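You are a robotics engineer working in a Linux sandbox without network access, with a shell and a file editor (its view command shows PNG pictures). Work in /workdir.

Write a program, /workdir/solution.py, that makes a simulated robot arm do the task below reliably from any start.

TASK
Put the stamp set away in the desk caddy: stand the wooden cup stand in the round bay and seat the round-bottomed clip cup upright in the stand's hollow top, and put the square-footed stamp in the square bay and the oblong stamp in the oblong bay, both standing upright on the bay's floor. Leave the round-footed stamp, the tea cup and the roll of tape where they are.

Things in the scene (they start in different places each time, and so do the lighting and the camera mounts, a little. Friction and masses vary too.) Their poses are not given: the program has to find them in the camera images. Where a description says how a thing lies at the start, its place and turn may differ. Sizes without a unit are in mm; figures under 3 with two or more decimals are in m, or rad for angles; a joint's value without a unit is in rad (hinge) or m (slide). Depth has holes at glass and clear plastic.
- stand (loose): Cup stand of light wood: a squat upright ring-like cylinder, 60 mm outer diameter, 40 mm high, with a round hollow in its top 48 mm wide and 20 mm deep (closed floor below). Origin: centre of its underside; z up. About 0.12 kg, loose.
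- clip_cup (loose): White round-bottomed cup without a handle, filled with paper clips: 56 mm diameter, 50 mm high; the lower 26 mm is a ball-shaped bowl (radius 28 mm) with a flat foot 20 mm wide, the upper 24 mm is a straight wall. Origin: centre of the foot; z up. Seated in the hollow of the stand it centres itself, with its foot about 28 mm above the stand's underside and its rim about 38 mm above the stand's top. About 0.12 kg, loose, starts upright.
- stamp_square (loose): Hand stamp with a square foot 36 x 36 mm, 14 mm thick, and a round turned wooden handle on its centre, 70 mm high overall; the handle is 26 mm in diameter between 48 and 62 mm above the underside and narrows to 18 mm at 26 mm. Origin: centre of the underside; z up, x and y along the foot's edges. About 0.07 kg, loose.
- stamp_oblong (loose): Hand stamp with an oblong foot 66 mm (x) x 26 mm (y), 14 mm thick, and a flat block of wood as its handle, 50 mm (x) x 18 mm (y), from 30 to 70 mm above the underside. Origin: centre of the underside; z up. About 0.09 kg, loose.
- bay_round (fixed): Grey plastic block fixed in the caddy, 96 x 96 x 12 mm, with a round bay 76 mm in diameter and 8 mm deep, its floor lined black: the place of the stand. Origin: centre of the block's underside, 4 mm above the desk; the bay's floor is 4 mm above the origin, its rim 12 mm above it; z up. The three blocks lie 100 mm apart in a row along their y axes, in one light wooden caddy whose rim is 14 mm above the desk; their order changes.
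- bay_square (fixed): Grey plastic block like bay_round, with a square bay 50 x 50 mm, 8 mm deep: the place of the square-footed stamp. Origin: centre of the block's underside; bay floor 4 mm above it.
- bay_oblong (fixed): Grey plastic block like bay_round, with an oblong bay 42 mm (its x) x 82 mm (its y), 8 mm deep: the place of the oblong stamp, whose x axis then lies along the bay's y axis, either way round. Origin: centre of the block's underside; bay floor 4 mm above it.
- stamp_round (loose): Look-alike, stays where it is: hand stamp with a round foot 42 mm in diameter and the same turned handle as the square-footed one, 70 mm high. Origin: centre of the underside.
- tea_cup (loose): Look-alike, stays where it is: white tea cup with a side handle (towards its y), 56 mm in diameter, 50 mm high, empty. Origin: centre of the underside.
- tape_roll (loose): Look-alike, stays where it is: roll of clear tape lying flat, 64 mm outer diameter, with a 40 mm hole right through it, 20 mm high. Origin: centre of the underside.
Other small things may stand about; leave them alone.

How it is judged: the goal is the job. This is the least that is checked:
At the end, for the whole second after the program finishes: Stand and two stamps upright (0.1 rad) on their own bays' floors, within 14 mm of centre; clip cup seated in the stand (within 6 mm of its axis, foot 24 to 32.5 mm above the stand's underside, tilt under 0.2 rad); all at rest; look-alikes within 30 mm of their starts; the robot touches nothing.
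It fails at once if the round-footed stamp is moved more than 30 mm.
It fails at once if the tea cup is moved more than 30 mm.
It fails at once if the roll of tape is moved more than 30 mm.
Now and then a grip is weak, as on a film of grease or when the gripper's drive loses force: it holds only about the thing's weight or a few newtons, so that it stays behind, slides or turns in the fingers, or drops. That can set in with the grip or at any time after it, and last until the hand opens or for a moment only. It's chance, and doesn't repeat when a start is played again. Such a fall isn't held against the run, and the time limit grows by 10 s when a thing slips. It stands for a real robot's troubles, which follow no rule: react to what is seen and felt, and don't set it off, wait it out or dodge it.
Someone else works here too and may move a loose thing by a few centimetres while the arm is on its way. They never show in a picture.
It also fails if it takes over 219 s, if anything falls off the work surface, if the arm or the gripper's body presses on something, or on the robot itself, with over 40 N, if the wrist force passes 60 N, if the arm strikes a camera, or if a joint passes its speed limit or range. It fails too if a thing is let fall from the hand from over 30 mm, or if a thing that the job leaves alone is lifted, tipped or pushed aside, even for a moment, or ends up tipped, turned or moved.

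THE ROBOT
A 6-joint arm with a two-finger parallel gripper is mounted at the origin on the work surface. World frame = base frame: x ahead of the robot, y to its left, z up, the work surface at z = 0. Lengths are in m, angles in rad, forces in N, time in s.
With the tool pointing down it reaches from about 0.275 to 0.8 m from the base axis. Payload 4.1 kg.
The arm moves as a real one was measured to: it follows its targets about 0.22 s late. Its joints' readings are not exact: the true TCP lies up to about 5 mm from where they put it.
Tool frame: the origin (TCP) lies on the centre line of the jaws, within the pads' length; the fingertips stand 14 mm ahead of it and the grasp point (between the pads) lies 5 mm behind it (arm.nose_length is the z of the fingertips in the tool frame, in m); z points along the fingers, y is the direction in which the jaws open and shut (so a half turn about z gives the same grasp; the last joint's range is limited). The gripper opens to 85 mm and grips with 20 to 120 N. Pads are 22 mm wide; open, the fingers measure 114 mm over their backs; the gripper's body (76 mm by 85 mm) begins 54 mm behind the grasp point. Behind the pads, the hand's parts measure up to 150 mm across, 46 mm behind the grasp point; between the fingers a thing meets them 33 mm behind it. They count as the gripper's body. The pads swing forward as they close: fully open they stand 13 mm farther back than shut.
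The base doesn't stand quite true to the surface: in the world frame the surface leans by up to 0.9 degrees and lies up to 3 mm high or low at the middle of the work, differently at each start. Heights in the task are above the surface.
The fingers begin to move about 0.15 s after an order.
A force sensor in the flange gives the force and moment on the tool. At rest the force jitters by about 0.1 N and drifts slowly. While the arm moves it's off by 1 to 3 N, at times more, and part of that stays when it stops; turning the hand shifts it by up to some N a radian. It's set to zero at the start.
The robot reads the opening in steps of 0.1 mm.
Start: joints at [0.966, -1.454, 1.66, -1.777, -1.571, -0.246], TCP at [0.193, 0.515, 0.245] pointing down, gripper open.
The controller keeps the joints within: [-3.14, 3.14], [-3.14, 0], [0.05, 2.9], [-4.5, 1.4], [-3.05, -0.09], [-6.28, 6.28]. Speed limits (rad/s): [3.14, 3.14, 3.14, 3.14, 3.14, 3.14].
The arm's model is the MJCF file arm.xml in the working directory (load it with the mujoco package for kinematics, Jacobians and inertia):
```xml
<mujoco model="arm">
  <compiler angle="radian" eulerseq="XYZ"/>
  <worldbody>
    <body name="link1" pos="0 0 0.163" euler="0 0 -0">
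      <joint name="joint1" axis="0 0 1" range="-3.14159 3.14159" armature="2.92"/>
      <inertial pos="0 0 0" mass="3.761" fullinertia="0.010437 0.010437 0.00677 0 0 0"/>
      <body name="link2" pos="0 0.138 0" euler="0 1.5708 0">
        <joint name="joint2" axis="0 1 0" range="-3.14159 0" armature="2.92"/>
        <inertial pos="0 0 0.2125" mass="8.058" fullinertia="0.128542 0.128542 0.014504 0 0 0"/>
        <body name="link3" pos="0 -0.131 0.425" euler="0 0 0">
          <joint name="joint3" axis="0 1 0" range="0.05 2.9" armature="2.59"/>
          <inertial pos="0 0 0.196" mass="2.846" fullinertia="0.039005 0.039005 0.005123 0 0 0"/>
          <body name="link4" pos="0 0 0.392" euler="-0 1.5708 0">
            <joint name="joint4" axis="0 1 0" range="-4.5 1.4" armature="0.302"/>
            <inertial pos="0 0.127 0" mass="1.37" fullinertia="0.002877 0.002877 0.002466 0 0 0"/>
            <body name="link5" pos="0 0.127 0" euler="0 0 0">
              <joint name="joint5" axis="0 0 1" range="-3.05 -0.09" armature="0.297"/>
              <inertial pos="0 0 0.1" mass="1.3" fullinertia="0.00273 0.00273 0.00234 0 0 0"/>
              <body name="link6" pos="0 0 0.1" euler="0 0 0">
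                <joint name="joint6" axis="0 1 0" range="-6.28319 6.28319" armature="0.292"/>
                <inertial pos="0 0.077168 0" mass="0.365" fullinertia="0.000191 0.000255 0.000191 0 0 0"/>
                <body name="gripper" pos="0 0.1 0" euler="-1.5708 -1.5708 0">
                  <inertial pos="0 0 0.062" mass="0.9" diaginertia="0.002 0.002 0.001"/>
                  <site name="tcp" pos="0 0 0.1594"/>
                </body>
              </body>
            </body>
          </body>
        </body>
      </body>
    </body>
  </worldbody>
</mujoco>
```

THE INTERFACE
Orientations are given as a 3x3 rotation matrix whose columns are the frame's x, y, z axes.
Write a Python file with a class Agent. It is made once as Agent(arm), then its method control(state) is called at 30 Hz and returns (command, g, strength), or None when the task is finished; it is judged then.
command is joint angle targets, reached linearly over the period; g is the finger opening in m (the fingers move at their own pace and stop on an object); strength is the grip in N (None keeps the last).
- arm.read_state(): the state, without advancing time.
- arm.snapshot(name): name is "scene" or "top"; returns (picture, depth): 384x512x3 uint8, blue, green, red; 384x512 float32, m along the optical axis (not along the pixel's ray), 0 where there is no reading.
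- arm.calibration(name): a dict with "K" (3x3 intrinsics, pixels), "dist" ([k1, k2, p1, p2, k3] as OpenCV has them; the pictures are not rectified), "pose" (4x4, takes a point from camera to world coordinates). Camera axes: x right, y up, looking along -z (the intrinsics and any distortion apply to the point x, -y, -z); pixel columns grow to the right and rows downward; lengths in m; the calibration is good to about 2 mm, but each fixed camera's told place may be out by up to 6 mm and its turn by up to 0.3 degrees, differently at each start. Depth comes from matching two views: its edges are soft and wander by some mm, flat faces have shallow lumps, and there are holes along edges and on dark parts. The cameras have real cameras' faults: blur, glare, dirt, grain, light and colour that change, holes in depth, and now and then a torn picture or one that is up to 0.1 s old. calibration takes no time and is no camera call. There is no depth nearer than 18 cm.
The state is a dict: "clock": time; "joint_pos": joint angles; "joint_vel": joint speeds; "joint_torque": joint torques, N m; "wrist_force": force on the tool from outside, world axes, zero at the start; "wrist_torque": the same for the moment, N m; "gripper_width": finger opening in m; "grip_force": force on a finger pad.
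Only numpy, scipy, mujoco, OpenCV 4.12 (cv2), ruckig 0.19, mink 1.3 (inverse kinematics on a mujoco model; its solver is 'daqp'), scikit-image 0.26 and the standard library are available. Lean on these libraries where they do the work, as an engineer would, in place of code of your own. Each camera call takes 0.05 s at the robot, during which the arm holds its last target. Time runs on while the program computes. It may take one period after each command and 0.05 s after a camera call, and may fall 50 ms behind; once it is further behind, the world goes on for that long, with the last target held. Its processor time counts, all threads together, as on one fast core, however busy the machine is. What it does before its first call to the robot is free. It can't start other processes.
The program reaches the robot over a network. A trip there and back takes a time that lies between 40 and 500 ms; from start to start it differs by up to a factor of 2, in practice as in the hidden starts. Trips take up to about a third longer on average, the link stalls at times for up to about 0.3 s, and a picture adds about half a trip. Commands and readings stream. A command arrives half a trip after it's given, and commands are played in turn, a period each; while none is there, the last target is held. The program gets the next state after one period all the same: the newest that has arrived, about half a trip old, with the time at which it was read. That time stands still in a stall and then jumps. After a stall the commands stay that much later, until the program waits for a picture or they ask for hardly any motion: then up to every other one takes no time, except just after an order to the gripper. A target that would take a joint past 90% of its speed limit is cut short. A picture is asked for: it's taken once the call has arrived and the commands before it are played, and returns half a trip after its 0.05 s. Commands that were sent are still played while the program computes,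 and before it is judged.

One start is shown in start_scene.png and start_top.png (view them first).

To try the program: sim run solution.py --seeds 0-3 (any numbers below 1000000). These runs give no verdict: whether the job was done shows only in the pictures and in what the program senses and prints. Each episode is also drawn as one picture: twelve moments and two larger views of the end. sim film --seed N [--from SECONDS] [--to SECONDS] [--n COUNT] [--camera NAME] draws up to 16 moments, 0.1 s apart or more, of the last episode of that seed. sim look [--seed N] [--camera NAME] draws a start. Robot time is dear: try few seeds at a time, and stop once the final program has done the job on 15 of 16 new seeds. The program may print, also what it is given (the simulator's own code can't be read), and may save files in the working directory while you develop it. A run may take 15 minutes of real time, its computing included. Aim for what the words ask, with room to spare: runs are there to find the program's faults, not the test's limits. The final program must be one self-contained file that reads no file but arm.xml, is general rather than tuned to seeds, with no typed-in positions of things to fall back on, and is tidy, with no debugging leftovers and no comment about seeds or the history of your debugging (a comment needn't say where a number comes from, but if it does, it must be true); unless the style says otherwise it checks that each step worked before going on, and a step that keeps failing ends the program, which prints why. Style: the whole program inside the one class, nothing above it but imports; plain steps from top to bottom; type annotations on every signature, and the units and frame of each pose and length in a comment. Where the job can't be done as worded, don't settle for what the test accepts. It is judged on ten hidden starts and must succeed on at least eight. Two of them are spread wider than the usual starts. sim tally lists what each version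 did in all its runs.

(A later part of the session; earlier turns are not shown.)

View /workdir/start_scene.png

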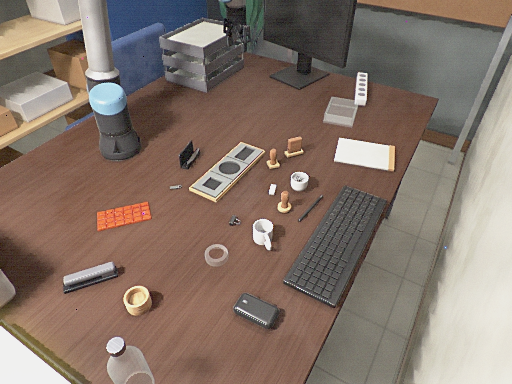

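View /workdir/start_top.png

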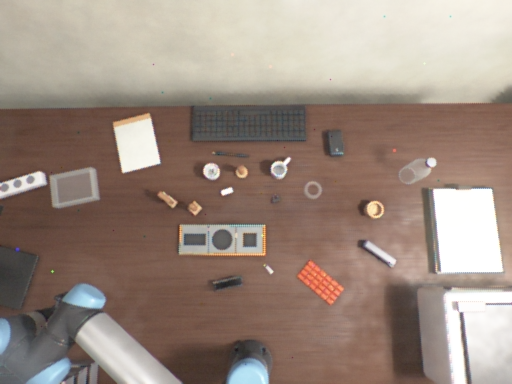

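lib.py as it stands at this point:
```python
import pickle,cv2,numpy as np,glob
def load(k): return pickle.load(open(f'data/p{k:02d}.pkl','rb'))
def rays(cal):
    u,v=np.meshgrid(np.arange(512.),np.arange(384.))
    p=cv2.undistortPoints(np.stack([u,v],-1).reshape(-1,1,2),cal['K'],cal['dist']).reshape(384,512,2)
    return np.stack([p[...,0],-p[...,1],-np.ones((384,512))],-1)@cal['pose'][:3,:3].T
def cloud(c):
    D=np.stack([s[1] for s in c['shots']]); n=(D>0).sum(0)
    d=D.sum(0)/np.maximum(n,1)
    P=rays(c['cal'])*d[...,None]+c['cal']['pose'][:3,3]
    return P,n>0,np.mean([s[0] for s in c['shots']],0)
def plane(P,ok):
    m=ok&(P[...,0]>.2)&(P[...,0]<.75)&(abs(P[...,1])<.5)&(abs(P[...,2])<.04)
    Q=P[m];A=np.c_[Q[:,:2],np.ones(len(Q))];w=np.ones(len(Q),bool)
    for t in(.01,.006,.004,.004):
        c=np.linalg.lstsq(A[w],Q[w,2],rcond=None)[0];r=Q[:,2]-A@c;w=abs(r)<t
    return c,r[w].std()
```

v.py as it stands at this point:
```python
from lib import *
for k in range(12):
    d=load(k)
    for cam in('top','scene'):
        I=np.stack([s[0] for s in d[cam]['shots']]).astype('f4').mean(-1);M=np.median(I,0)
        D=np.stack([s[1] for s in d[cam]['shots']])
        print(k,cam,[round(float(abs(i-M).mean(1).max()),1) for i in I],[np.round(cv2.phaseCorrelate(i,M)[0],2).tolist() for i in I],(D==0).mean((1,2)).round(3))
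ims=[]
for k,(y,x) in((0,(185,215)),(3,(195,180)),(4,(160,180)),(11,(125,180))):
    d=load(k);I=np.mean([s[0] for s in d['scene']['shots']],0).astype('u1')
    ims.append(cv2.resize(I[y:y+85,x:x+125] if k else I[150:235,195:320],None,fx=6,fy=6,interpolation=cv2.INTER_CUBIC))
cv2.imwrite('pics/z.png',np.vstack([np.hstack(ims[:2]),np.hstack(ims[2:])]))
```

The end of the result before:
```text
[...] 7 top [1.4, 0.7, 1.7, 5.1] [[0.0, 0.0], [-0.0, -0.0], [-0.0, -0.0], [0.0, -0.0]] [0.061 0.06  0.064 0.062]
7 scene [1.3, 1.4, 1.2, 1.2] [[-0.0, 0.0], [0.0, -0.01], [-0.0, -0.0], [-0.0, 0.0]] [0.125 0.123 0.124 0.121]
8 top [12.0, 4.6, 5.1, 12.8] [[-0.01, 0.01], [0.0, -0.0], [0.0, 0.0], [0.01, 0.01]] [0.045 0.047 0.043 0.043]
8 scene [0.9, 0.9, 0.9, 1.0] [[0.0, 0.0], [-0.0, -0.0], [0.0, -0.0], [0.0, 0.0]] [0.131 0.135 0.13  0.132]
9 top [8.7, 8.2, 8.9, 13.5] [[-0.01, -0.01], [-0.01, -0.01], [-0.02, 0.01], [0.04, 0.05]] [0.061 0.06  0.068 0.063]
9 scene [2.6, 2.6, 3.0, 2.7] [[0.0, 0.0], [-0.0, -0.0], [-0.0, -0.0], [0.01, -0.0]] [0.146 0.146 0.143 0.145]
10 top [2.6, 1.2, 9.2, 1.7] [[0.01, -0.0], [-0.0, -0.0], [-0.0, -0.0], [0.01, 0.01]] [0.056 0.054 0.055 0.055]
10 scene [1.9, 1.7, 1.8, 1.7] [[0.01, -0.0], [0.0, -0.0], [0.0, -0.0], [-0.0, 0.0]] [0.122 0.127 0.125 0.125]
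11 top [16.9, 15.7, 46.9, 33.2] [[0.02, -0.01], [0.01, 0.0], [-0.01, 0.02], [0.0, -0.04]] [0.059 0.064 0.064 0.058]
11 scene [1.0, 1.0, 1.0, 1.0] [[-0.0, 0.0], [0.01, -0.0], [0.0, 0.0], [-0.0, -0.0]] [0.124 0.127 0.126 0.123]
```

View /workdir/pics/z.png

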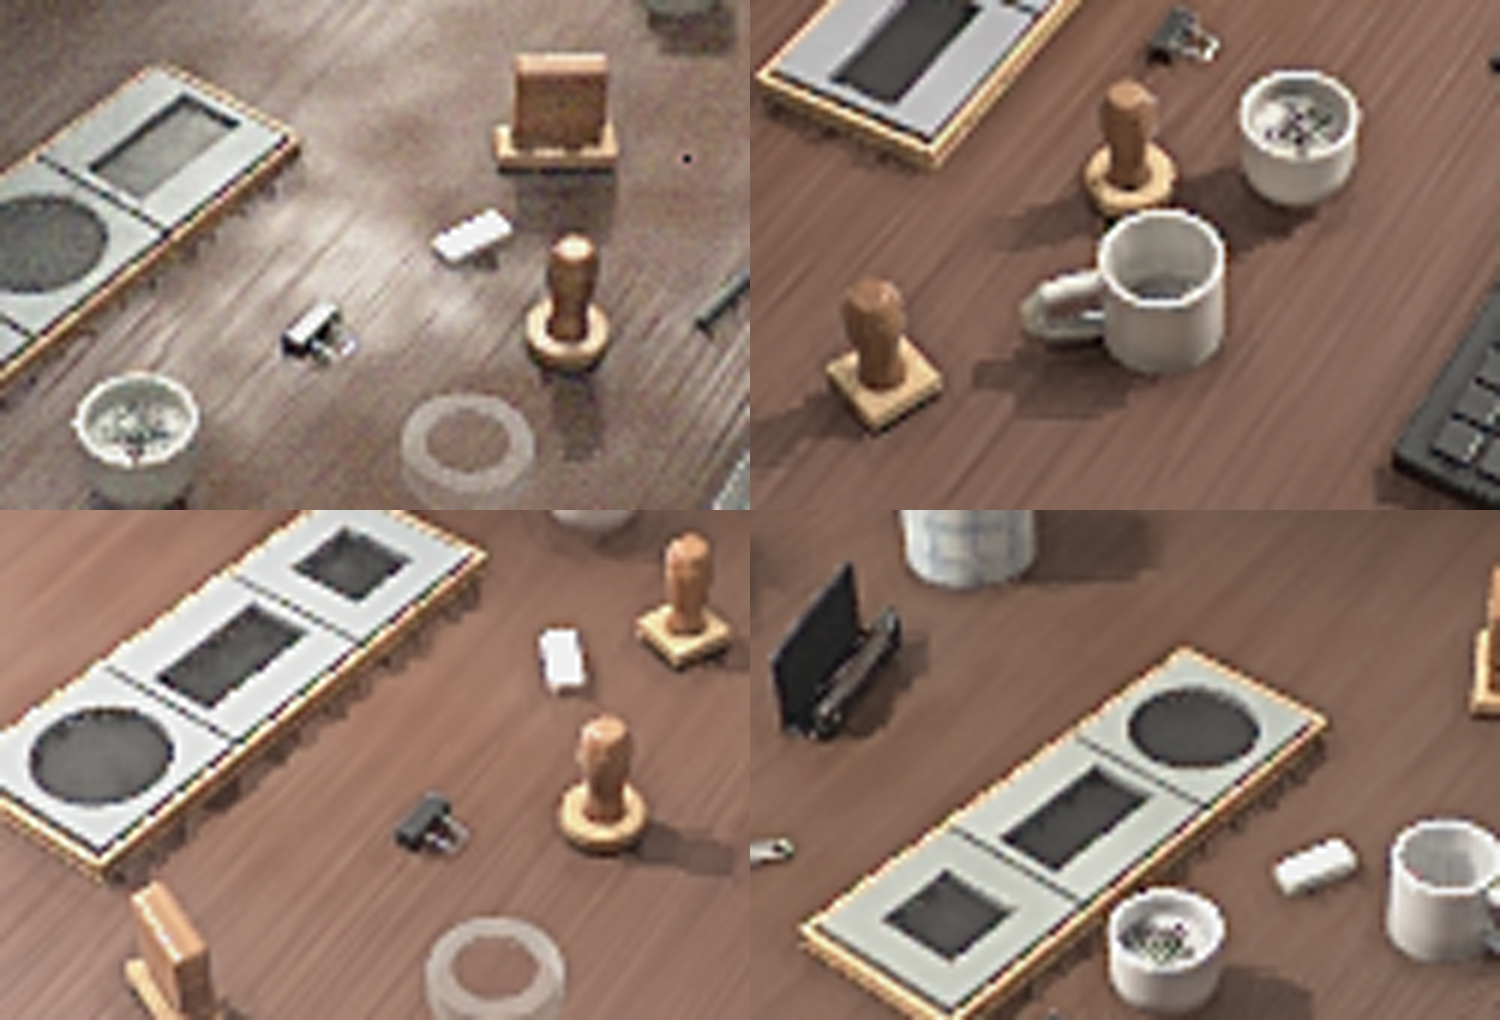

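```bash
cd /workdir; cat > per.py <<'E'
import itertools
from types import SimpleNamespace
import cv2
import numpy as np
from scipy.optimize import least_squares
from scipy.spatial.transform import Rotation
from skimage.feature import peak_local_max

class Per:
    CELL=0.0025
    AREA=np.array([[0.15,-0.70],[0.85,0.70]])
    def __init__(self, arm):
        self.arm=arm
        self.cameras={n:self.make_camera(n) for n in("top","scene")}
        self.shapes=self.make_shapes()
    def make_camera(self,name):
        cal=self.arm.calibration(name)
        K=cal["K"]
        u,v=np.meshgrid(np.arange(512.),np.arange(384.))
        rays=np.stack([u,v,np.ones_like(u)],-1)@np.linalg.inv(K).T
        maps=cv2.initUndistortRectifyMap(K,cal["dist"],None,K,(512,384),cv2.CV_32FC1)
        return SimpleNamespace(K=K,maps=maps,rays=rays.astype('f4'),pose=cal["pose"]@np.diag([1.,-1,-1,1]))
    @staticmethod
    def ring(r,z): 
        a=np.linspace(0,2*np.pi,20,endpoint=False)
        return np.c_[r*np.cos(a),r*np.sin(a),np.full(20,z)]/1000
    @staticmethod
    def rect(x,y,z):
        return np.array([[x,y,2*z],[-x,y,2*z],[-x,-y,2*z],[x,-y,2*z]])/2000
    def make_shapes(self):
        ring,rect=self.ring,self.rect
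        def stamp(foot,handle):
            return [([np.r_[foot(0),foot(14)]],False),([np.r_[foot(3),foot(14)]],False),([foot(14)],False)]+[([h],False) for h in handle]
        turned=[np.r_[ring(10,14),ring(9,26),ring(13,48),ring(13,62),ring(8,70)],np.r_[ring(12,64),ring(8,70)]]
        flat=[np.r_[rect(48,16,14),rect(50,18,30),rect(50,18,70)],rect(50,18,70)]
        bowl=np.vstack([ring(np.sqrt(28**2-(26-z)**2),z) for z in(0,6,14,26)]+[ring(28,50)])
        return {"square":stamp(lambda z:rect(36,36,z),turned),"round":stamp(lambda z:ring(21,z),turned),"oblong":stamp(lambda z:rect(66,26,z),flat),
          "stand":[([np.r_[ring(30,0),ring(30,40)]],False),([ring(30,40)],False),([ring(24,40)],False),([ring(24,20)],True)],
          "cup":[([bowl],False),([ring(28,50)],False),([ring(25,50)],False),([ring(25,43)],True),([ring(14,44)],False)]}
    def look(self,name,count=1):
        cam=self.cameras[name]
        shots=[self.arm.snapshot(name) for _ in range(count)]
        colour=np.mean([s[0] for s in shots],0,dtype='f4')
        depths=np.stack([s[1] for s in shots])
        depth=depths.sum(0)/np.maximum((depths>0).sum(0),1).astype('f4')
        return SimpleNamespace(cam=cam,colour=cv2.remap(colour,*cam.maps,cv2.INTER_CUBIC),depth=cv2.remap(depth,*cam.maps,cv2.INTER_NEAREST))
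    @staticmethod
    def apply(T,p): return p@T[:3,:3].T+T[:3,3]
    @staticmethod
    def pose(xyz,yaw=0.):
        T=np.eye(4);T[:3,3]=xyz;T[:2,:2]=[[np.cos(yaw),-np.sin(yaw)],[np.sin(yaw),np.cos(yaw)]];return T
    @staticmethod
    def yaw(T): return float(np.arctan2(T[1,0],T[0,0]))
    def project(self,cam,p):
        q=(p-cam.pose[:3,3])@cam.pose[:3,:3]@cam.K.T
        return q[...,:2]/q[...,2:]
    def cloud(self,view):
        return self.apply(view.cam.pose.astype('f4'),view.cam.rays*view.depth[...,None])
    def level(self,view):
        P=self.cloud(view)[view.depth>0]
        P=P[(abs(P[:,0]-.47)<.28)&(abs(P[:,1])<.55)&(abs(P[:,2])<.04)]
        A=np.c_[P[:,:2]-[.5,0],np.ones(len(P))];keep=np.ones(len(P),bool)
        for t in(.01,.006,.004,.004,.004):
            c=np.linalg.lstsq(A[keep],P[keep,2],rcond=None)[0];keep=abs(P[:,2]-A@c)<t
        T=np.eye(4);T[:3,:3]=Rotation.from_rotvec([c[1],-c[0],0]).as_matrix()
        T[:3,3]=[.5,0,c[2]]-T[:3,:3]@[.5,0,0]
        view.cam.pose=np.linalg.inv(T)@view.cam.pose
        return c
    def grid(self,z):
        x,y=np.meshgrid(*[np.arange(a,b,self.CELL) for a,b in self.AREA.T],indexing='ij')
        return np.stack([x,y,np.full_like(x,z)],-1)
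    def plan_view(self,view,img,z):
        return cv2.remap(img,self.project(view.cam,self.grid(z)).astype('f4'),None,cv2.INTER_LINEAR,borderMode=cv2.BORDER_REPLICATE)
    def heights(self,view):
        ok=(view.depth>0).astype('f4');h=self.cloud(view)[...,2]*ok
        fill=cv2.blur(h,(3,3))/np.maximum(cv2.blur(ok,(3,3)),1e-3)
        return np.where(ok>0,h,fill).astype('f4')
    def candidates(self,view,kind,count=3):
        h=self.heights(view)
        n={"caddy":68}.get(kind,17)
        gx,gy=np.mgrid[-n:n+1,-n:n+1]*self.CELL*1000
        z={"stand":.03,"cup":.045,"caddy":.012}.get(kind,.06)
        plan=np.minimum(self.plan_view(view,h,z),.1)*1000
        best=None
        for yaw in np.arange(0,np.pi,{"oblong":np.pi/12,"caddy":np.pi/36}.get(kind,np.pi)):
            x=abs(gx*np.cos(yaw)+gy*np.sin(yaw));y=abs(gy*np.cos(yaw)-gx*np.sin(yaw));r=np.hypot(x,y)
            if kind=="stand": t,m=np.where(r<24,20,40)*(r<30),r<41
            elif kind=="cup": t,m=45*(r<28),r<39
            elif kind=="oblong": t,m=np.maximum(70*((x<25)&(y<9)),14*((x<33)&(y<13))),(x<39)&(y<24)
            elif kind=="caddy": t,m=13*((x<54)&(y<154)),(x<66)&(y<166)
            else: t,m=np.maximum(70*(r<12.5),14*(r<21)),r<30
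            t=cv2.GaussianBlur(t.astype('f4'),None,1.6)
            e=cv2.matchTemplate(cv2.copyMakeBorder(plan if kind!="caddy" else np.minimum(plan,26),n,n,n,n,cv2.BORDER_CONSTANT),t,cv2.TM_SQDIFF,mask=m.astype('f4'))/(t*t*m).sum()
            if best is None: best,ang=e,np.zeros_like(e)
            ang[e<best]=yaw;best=np.minimum(best,e)
        return [(self.pose([*(self.AREA[0]+p*self.CELL),0],ang[tuple(p)]),float(best[tuple(p)])) for p in peak_local_max(-best,min_distance=12,num_peaks=count)]
    def cover(self,cam,points,px,soft):
        hull=cv2.convexHull(self.project(cam,points).astype('f4'))[:,0]
        edge=np.roll(hull,-1,0)-hull
        nrm=edge[:,::-1]*np.float32([1,-1])/np.maximum(np.hypot(*edge.T),1e-6)[:,None]
        d=(nrm@px.T-(nrm*hull).sum(1)[:,None]).max(0)
        return .5-.5*np.tanh(d/soft)
    def patch(self,view,points,margin):
        hull=cv2.convexHull(self.project(view.cam,points).astype('f4'))
        m=np.zeros(view.depth.shape,'u1')
        cv2.fillConvexPoly(m,np.round(hull).astype('i4'),1)
        if margin>0: cv2.polylines(m,[np.round(hull).astype('i4')],True,1,2*margin)
        near=((points-view.cam.pose[:3,3])@view.cam.pose[:3,2]).min()
        m&=1-cv2.dilate(((view.depth>0)&(view.depth<near-.02)).astype('u1'),np.ones((3,3),'u1'))
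        v,u=np.nonzero(m)
        px=np.c_[u,v].astype('f4')
        c=view.colour[v,u]
        return SimpleNamespace(cam=view.cam,px=px,colour=c,basis=np.c_[np.ones(len(px)),(px-px.mean(0))/px.std()**0/10].astype('f4'),view=view)
    def misfit(self,patch,shape,T,soft,weight=None):
        masks=[np.ones(len(patch.px),'f4')]
        for parts,inside in shape:
            c=sum(self.cover(patch.cam,self.apply(T,p),patch.px,soft) for p in parts)
            if inside: c=c*masks[-1]
            masks=[m*(1-c) for m in masks]+[c]
        A=(np.stack(masks,1)[:,:,None]*patch.basis[:,None,:]).reshape(len(c),-1).astype('f8')
        W=A if weight is None else A*weight[:,None]
        G=W.T@A+np.diag(np.tile([1e-4,.05,.05],len(masks)))
        return patch.colour-A@np.linalg.solve(G,W.T@patch.colour)
    def fit(self,views,shape,T,free,region=None,margin=3):
        def moved(x):
            d=np.zeros(6);d[free]=x
            M=T.copy();M[:3,3]+=d[:3]/1000;M[:3,:3]=Rotation.from_rotvec(d[3:]/30).as_matrix()@T[:3,:3];return M
        if region is None: region=np.vstack([p for parts,_ in shape for p in parts])
        for soft in(1.4,.8):
            patches=[self.patch(v,self.apply(T,region),margin) for v in views]
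            ws=[]
            for p in patches:
                e=(self.misfit(p,shape,T,soft)**2).sum(1);s=e.mean()+1
                w=1/(1+e/(4*s)) if soft<1 else np.ones_like(e)
                ws.append((w,s))
            def res(x):
                M=moved(x)
                return np.concatenate([(self.misfit(p,shape,M,soft,w)*np.sqrt(w/s)[:,None]).ravel() for p,(w,s) in zip(patches,ws)])
            def jac(x):
                r=res(x);return np.stack([(res(x+.2*e)-r)/.2 for e in np.eye(len(x))],1)
            x=least_squares(res,np.zeros(len(free)),jac,method='trf',x_scale=4.,max_nfev=8,ftol=1e-3).x
            T=moved(x)
        return T
    def score(self,views,shape,T,region,margin=3):
        out=[]
        for v in views:
            p=self.patch(v,region,margin)
            out.append(np.log((self.misfit(p,shape,T,.8)**2).mean()/(self.misfit(p,[([region+[0,0,0]+[9,0,0]],False)],np.eye(4),.8)**2).mean()))
        return np.array(out)
    def caddy_shape(self,order):
        bays={"stand":lambda z:self.ring(38,z),"square":lambda z:self.rect(50,50,z),"oblong":lambda z:self.rect(42,82,z)}
        at=lambda z:[bays[k](z)+[0,.1*(i-1),0] for i,k in enumerate(order)]
        return [([self.rect(96,96,16)+[0,y,0] for y in(-.1,0,.1)],False),(at(16),False),(at(8),True)]
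E
cat > t1.py <<'E'
from lib import *
from per import *
import time,sys
cv2.setNumThreads(1)
class Arm:
    nose_length=.014
    def __init__(s,d): s.d=d;s.i=0
    def calibration(s,n): return s.d[n]['cal']
    def snapshot(s,n): s.i+=1;return s.d[n]['shots'][s.i%len(s.d[n]['shots'])]
    def read_state(s): return s.d['state']
def draw(a,v,shape,T,S=6,R=22):
    c=a.project(v.cam,a.apply(T,np.array([[0,0,.03]])))[0].round().astype(int)
    im=cv2.resize(np.clip(cv2.getRectSubPix(v.colour,(2*R+1,2*R+1),tuple(map(float,c))),0,255).astype('u1'),None,fx=S,fy=S,interpolation=cv2.INTER_CUBIC)
    for parts,_ in shape:
        for p in parts:
            h=cv2.convexHull(((a.project(v.cam,a.apply(T,p))-c+R+.5)*S-.5).round().astype('i4'));cv2.polylines(im,[h],True,(0,255,0),1)
    return im
if __name__=='__main__':
  rows=[]
  for k in range(12):
    a=Per(Arm(load(k)));V=[a.look('top',2),a.look('scene',2)]
    for v in V:a.level(v)
    t=time.time()
    C={kind:a.candidates(V[0],kind) for kind in('stand','cup','oblong','square','caddy')}
    print(k,{kk:[round(e,2) for _,e in c] for kk,c in C.items()},round(time.time()-t,2))
    t=time.time()
    T0=C['caddy'][0][0];reg=a.rect(90,290,16)
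    sc={o:a.score(V,a.caddy_shape(o),T0,a.apply(T0,reg),0).sum() for o in itertools.permutations(('stand','square','oblong'))}
    o=min(sc,key=sc.get);print('  ',o,np.sort(list(sc.values())).round(2)[:3])
    Ts=[a.fit([v],a.caddy_shape(o),a.fit([v],a.caddy_shape(o),T0,[0,1,5],reg,0),[0,1,5],reg,0) for v in V]
    print('   caddy',Ts[0][:2,3].round(3),round(a.yaw(Ts[0]),2),((Ts[0]-T0)[:2,3]*1e3).round(1),((Ts[1]-Ts[0])[:2,3]*1e3).round(1),round(np.degrees(a.yaw(Ts[1])-a.yaw(Ts[0])),2),round(time.time()-t,2))
    V[1].cam.pose=a.pose(Ts[0][:3,3]-Ts[1][:3,3])@V[1].cam.pose
    row=[]
    for kind,T in(('stand',C['stand'][0][0]),('cup',C['cup'][0][0]),('oblong',C['oblong'][0][0]),('square',C['square'][0][0]),('square',C['square'][1][0])):
        t=time.time();s=''
        if kind=='square':
            R=a.fit(V,a.shapes['round'],T,[0,1]);reg=a.apply(R,np.r_[a.ring(25,0),a.ring(25,16)])
            ys=[R@a.pose([0,0,0],y) for y in np.arange(6)*np.pi/12]
            Q=a.fit(V,a.shapes['square'],min(ys,key=lambda M:a.score(V,a.shapes['square'],M,reg).sum()),[0,1,5])
            dd=a.score(V,a.shapes['square'],Q,reg)-a.score(V,a.shapes['round'],R,reg);s=str(dd.round(2))
            kind,T1=('square',Q) if dd.sum()<0 else('round',R)
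        else:T1=T
        fr=[0,1,5] if kind in('square','oblong') else [0,1]
        J=a.fit(V,a.shapes[kind],T1,fr);dt=time.time()-t
        S=[a.fit([v],a.shapes[kind],J,fr) for v in V]
        print('     ',kind,J[:2,3].round(3),'init',((T-J)[:2,3]*1e3).round(1),'top-scene',((S[0]-S[1])[:2,3]*1e3).round(1),round(np.degrees(a.yaw(S[0])-a.yaw(S[1])),1),s,round(dt,2))
        row.append(np.vstack([draw(a,v,a.shapes[kind],J,4,18) for v in V]))
    rows.append(np.hstack(row))
  cv2.imwrite('pics/z.png',np.hstack([np.vstack(rows[:6]),np.vstack(rows[6:])]))
E
export OMP_NUM_THREADS=1 OPENBLAS_NUM_THREADS=1; python t1.py
```

View /workdir/pics/z.png

```text
0 {'stand': [0.17, 0.25, 0.26], 'cup': [0.04, 0.17, 0.22], 'oblong': [0.03, 0.2, 0.21], 'square': [0.06, 0.08, 0.28], 'caddy': [0.09, 0.52, 0.57]} 0.68
   ('oblong', 'stand', 'square') [-2.65 -1.05 -0.98]
   caddy [ 0.424 -0.074] 2.99 [-0.8  0.8] [-7.9  0.1] -0.08 0.17
      stand [0.533 0.354] init [-0.3 -4. ] top-scene [ 0.6 -1.2] 0.0  0.03
      cup [ 0.56  -0.173] init [-0.4 -1.6] top-scene [ 1.2 -0.7] 0.0  0.04
      oblong [0.624 0.14 ] init [-3.6 -2.4] top-scene [ 0.5 -1.2] 0.5  0.04
      square [ 0.461 -0.31 ] init [-1.3  2.1] top-scene [-0.1  1. ] 1.8 [-1.32 -0.49] 0.1
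      round [0.694 0.013] init [-6.6 -0.6] top-scene [-2.   1.4] 0.0 [0.54 0.23] 0.11
1 {'stand': [0.08, 0.21, 0.23], 'cup': [0.06, 0.21, 0.28], 'oblong': [0.11, 0.2, 0.24], 'square': [0.03, 0.07, 0.36], 'caddy': [0.1, 0.5, 0.61]} 0.68
   ('stand', 'oblong', 'square') [-2.55 -1.39 -1.18]
   caddy [0.429 0.169] 0.13 [-0.5 -0.5] [  8.7 -11.7] 0.14 0.16
      stand [ 0.555 -0.15 ] init [0.5 2.7] top-scene [1.3 0.2] 0.0  0.02
      cup [0.496 0.483] init [ 1.  -3.5] top-scene [-1.2  0.8] 0.0  0.04
      oblong [0.619 0.194] init [-1.1 -3.9] top-scene [-0.3 -0.2] 0.2  0.04
      square [0.656 0.084] init [-3.5 -4.3] top-scene [-0.2  1.8] 1.1 [-0.9  -0.48] 0.1
      round [ 0.645 -0.106] init [-0.1 -1.8] top-scene [-2.3  2.5] 0.0 [1.3  0.46] 0.1
2 {'stand': [0.06, 0.24, 0.25], 'cup': [0.04, 0.21, 0.21], 'oblong': [0.14, 0.19, 0.2], 'square': [0.06, 0.12, 0.28], 'caddy': [0.12, 0.56, 0.64]} 0.63
   ('square', 'stand', 'oblong') [-2.37 -1.15 -1.11]
   caddy [ 0.447 -0.091] 3.02 [-0.6 -1.4] [-8.1  5.3] -0.12 0.16
      stand [0.59  0.145] init [-0.5 -0.3] top-scene [-1.2 -2.8] 0.0  0.03
      cup [ 0.671 -0.176] init [-3.   1.3] top-scene [-1.9 -1.5] 0.0  0.03
      oblong [ 0.61  -0.272] init [-2.2  1.9] top-scene [-0.1  1.8] 0.5  0.04
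      square [0.589 0.025] init [-1.9 -0.1] top-scene [-2.2  0. ] -1.3 [-0.31 -0.32] 0.1
      round [ 0.72  -0.041] init [-7.1  0.8] top-scene [-2.4  0.5] 0.0 [0.84 0.37] 0.11
3 {'stand': [0.05, 0.27, 0.28], 'cup': [0.06, 0.19, 0.23], 'oblong': [0.18, 0.22, 0.24], 'square': [0.04, 0.06, 0.33], 'caddy': [0.11, 0.52, 0.53]} 0.64
   ('oblong', 'square', 'stand') [-3.56 -1.38 -1.35]
   caddy [ 0.472 -0.026] 0.02 [ 2.4 -0.9] [-6.   5.3] 0.53 0.16
      stand [0.573 0.266] init [-5.3 -1. ] top-scene [-3.5  0.6] 0.0  0.03
      cup [ 0.688 -0.097] init [-3.5  2. ] top-scene [-4.8 -1.1] 0.0  0.04
      oblong [0.582 0.381] init [-2.3 -0.9] top-scene [-7.1 -2.2] 2.7  0.04
      square [ 0.589 -0.299] init [-4.2  3.6] top-scene [-4.7  1.5] -1.3 [-0.38 -0.57] 0.14
      round [ 0.619 -0.144] init [-1.2  1.5] top-scene [-5.8  1. ] 0.0 [0.66 0.07] 0.11
4 {'stand': [0.06, 0.28, 0.28], 'cup': [0.06, 0.25, 0.35], 'oblong': [0.06, 0.19, 0.2], 'square': [0.04, 0.1, 0.28], 'caddy': [0.11, 0.47, 0.48]} 0.64
   ('square', 'oblong', 'stand') [-2.87 -1.77 -1.25]
   caddy [0.43  0.007] 3.01 [ 2.1 -0.7] [-3.3 -5.8] 0.46 0.14
      stand [0.614 0.329] init [ 0.9 -1.4] top-scene [3.3 3.2] 0.0  0.02
      cup [0.533 0.227] init [ 1.6 -2. ] top-scene [-0.3  4.1] 0.0  0.03
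      oblong [ 0.55  -0.203] init [2.6 0.8] top-scene [-1.3  0.4] 0.7  0.04
      round [0.659 0.007] init [-1.  -2.4] top-scene [-1.1 -0.5] 0.0 [1.15 0.48] 0.09
      square [0.629 0.157] init [-3.8 -1.6] top-scene [0.4 0.9] 6.0 [-1.04 -0.44] 0.11
5 {'stand': [0.22, 0.25, 0.27], 'cup': [0.03, 0.3, 0.3], 'oblong': [0.07, 0.23, 0.25], 'square': [0.05, 0.06, 0.29], 'caddy': [0.11, 0.39, 0.5]} 0.64
   ('oblong', 'stand', 'square') [-3.54 -1.3  -1.25]
   caddy [ 0.455 -0.028] 3.07 [-0.4 -0.6] [-2.5 -3. ] 0.41 0.14
      stand [0.595 0.351] init [ 0.1 -1.2] top-scene [ 2.3 -4.5] 0.0  0.02
      cup [ 0.62  -0.138] init [-3.  -2.1] top-scene [-1.3 -2.2] 0.0  0.04
      oblong [ 0.526 -0.384] init [-3.5  1.6] top-scene [-4.3  2.2] 0.6  0.05
      round [ 0.689 -0.002] init [-4.2 -0.4] top-scene [-2.1 -0.5] 0.0 [0.99 0.3 ] 0.1
      square [0.647 0.151] init [ 1.  -6.5] top-scene [-0.  -1.4] -0.8 [-0.4  -0.42] 0.12
6 {'stand': [0.09, 0.23, 0.25], 'cup': [0.09, 0.21, 0.32], 'oblong': [0.05, 0.17, 0.21], 'square': [0.09, 0.11, 0.32], 'caddy': [0.12, 0.46, 0.53]} 0.68
   ('oblong', 'stand', 'square') [-2.97 -1.38 -1.37]
   caddy [ 0.442 -0.114] -0.04 [ 2.3 -1.5] [ 6.3 -2.9] 0.32 0.18
      stand [0.57  0.055] init [2.6 2.4] top-scene [-0.1  1.8] 0.0  0.03
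      cup [ 0.676 -0.224] init [-0.6  1.2] top-scene [ 1.3 -0.8] 0.0  0.04
      oblong [ 0.639 -0.15 ] init [-1.9  0.5] top-scene [-0.1  0.5] 2.2  0.03
      square [0.599 0.245] init [-1.   0.2] top-scene [-0.6  2.8] 2.2 [-0.91 -0.32] 0.11
      round [0.624 0.323] init [3.1 2.1] top-scene [2.  3.4] 0.0 [1.01 0.07] 0.1
7 {'stand': [0.08, 0.25, 0.28], 'cup': [0.05, 0.2, 0.22], 'oblong': [0.08, 0.19, 0.21], 'square': [0.06, 0.12, 0.33], 'caddy': [0.08, 0.54, 0.56]} 0.66
   ('stand', 'square', 'oblong') [-3.94 -1.42 -1.37]
   caddy [0.484 0.051] 3.06 [1.2 1.3] [-4.5  3.7] -0.2 0.16
      stand [0.614 0.218] init [ 0.6 -1. ] top-scene [-2.8  0.8] 0.0  0.02
      cup [ 0.652 -0.112] init [-1.5 -0.6] top-scene [-0.2  1. ] 0.0  0.05
      oblong [0.461 0.346] init [-1.   1.4] top-scene [-4.6  1.5] -3.4  0.04
      square [ 0.541 -0.331] init [-3.2  3.8] top-scene [-1.1  1.7] -4.2 [-0.94 -0.7 ] 0.11
      round [0.707 0.089] init [-2.1  0.6] top-scene [-7.5  0.8] 0.0 [-0.08  0.19] 0.1
8 {'stand': [0.09, 0.26, 0.26], 'cup': [0.04, 0.25, 0.28], 'oblong': [0.12, 0.23, 0.26], 'square': [0.05, 0.06, 0.34], 'caddy': [0.11, 0.5, 0.53]} 0.64
   ('oblong', 'stand', 'square') [-3.38 -1.65 -1.49]
   caddy [0.461 0.163] 0.08 [ 1.2 -4. ] [ 6.8 -0.1] 0.09 0.14
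      stand [0.593 0.213] init [ 2.3 -0.1] top-scene [1.4 1.3] 0.0  0.02
      cup [ 0.646 -0.218] init [-0.7  0.9] top-scene [ 0.5 -1.8] 0.0  0.04
      oblong [ 0.547 -0.443] init [ 0.2 -1.9] top-scene [0.9 0.5] 2.6  0.04
      square [ 0.524 -0.181] init [-3.7 -1.3] top-scene [-1.1 -1.3] -0.9 [-0.59 -0.54] 0.11
      round [0.65  0.123] init [-5.5  2. ] top-scene [-1.3 -1.2] 0.0 [1.14 0.57] 0.11
9 {'stand': [0.13, 0.27, 0.28], 'cup': [0.06, 0.17, 0.19], 'oblong': [0.08, 0.22, 0.22], 'square': [0.04, 0.1, 0.29], 'caddy': [0.09, 0.59, 0.59]} 0.67
   ('stand', 'square', 'oblong') [-3.04 -0.99 -0.85]
   caddy [ 0.501 -0.044] 0.08 [1.3 0.9] [-12.5   3.9] 0.31 0.17
      stand [ 0.684 -0.059] init [-1.4 -0.5] top-scene [-0.2 -3. ] 0.0  0.03
      cup [ 0.647 -0.324] init [-1.6  3.8] top-scene [-2.5  0.8] 0.0  0.03
      oblong [0.574 0.189] init [-1.5  1.3] top-scene [ 0.6 -4.6] 3.9  0.04
      square [0.635 0.055] init [-4.9 -4.7] top-scene [-1.3  1.3] -1.0 [-0.42 -0.31] 0.12
      round [ 0.556 -0.364] init [-3.   1.4] top-scene [-3.   3.8] 0.0 [0.96 0.59] 0.11
10 {'stand': [0.11, 0.21, 0.25], 'cup': [0.03, 0.2, 0.21], 'oblong': [0.1, 0.24, 0.24], 'square': [0.04, 0.06, 0.31], 'caddy': [0.12, 0.54, 0.54]} 0.67
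   ('square', 'stand', 'oblong') [-2.87 -1.07 -1.  ]
   caddy [ 0.419 -0.081] 3.03 [-0.8 -0.5] [6.  2.9] -0.1 0.13
      stand [0.613 0.156] init [-0.2 -0.8] top-scene [ 1.2 -0.6] 0.0  0.03
      cup [0.563 0.067] init [-0.6 -2. ] top-scene [ 0.6 -0.8] 0.0  0.04
      oblong [ 0.584 -0.186] init [-1.2 -1.8] top-scene [0.  1.1] 0.5  0.04
      square [0.513 0.233] init [-0.8 -8.1] top-scene [-1.8  1.9] 1.6 [-0.7  -0.51] 0.1
      round [ 0.662 -0.241] init [-2.   1.4] top-scene [-3.   2.1] 0.0 [0.99 0.38] 0.11
11 {'stand': [0.11, 0.21, 0.26], 'cup': [0.04, 0.21, 0.22], 'oblong': [0.07, 0.21, 0.24], 'square': [0.06, 0.14, 0.33], 'caddy': [0.11, 0.51, 0.54]} 0.66
   ('stand', 'oblong', 'square') [-3.17 -1.73 -1.38]
   caddy [0.454 0.038] 3.0 [-0.9 -2.3] [ 2.6 -4.1] -0.07 0.14
      stand [ 0.56 -0.41] init [0.1 2.2] top-scene [0.8 0.3] 0.0  0.03
      cup [ 0.561 -0.041] init [1.8 1. ] top-scene [-2.1  0.2] 0.0  0.03
      oblong [0.59  0.279] init [ 0.1 -4.4] top-scene [-2.5 -1. ] -0.3  0.04
      square [ 0.525 -0.227] init [-0.4  1.6] top-scene [3.3 3.1] 9.6 [-0.15 -0.53] 0.1
      round [0.672 0.265] init [-1.8  0.4] top-scene [-1.4  1. ] 0.0 [0.44 0.43] 0.1
```

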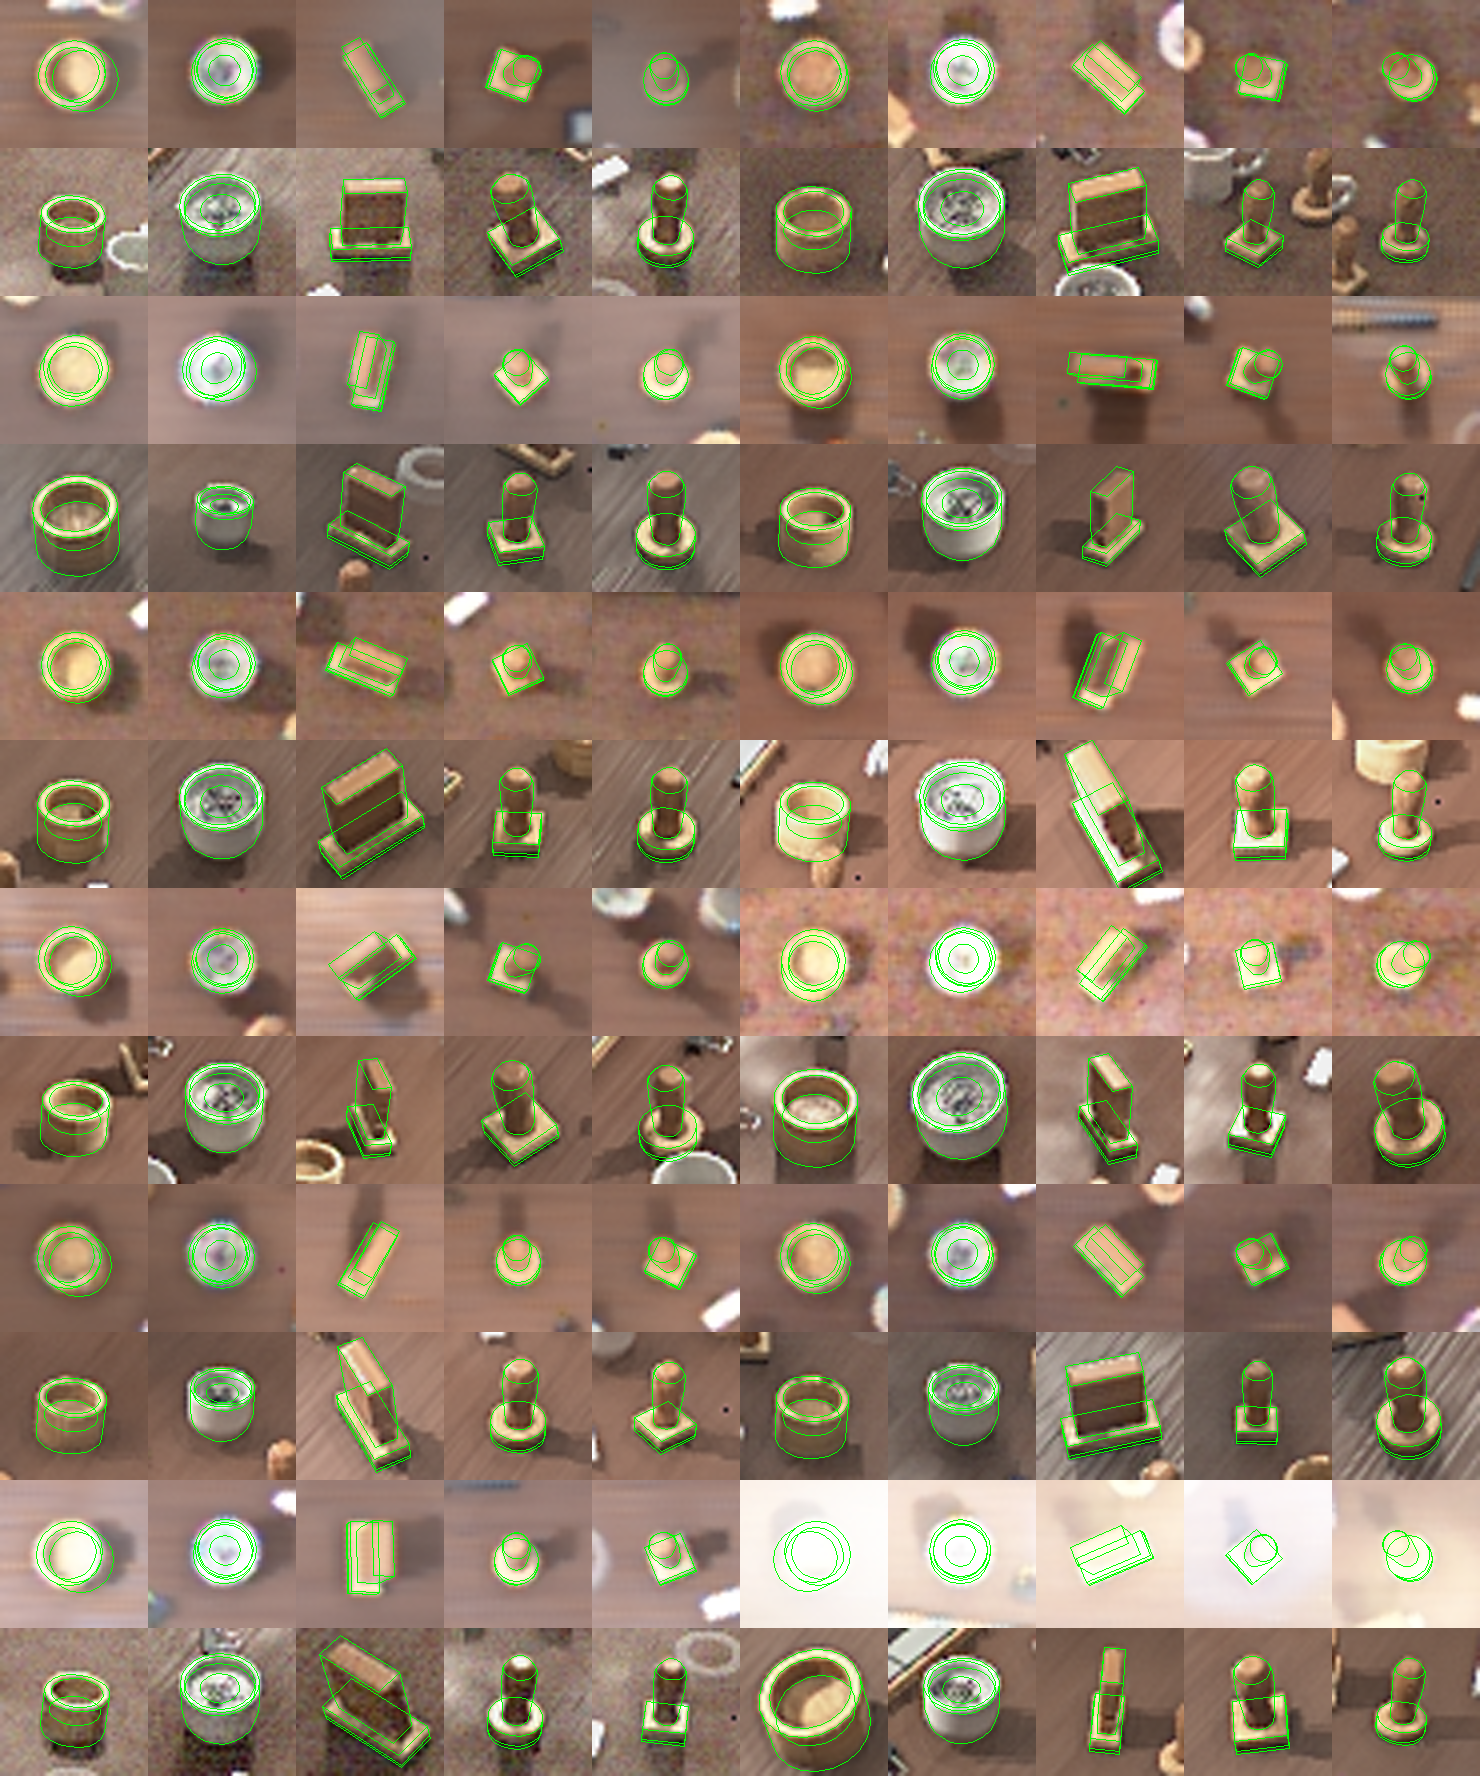

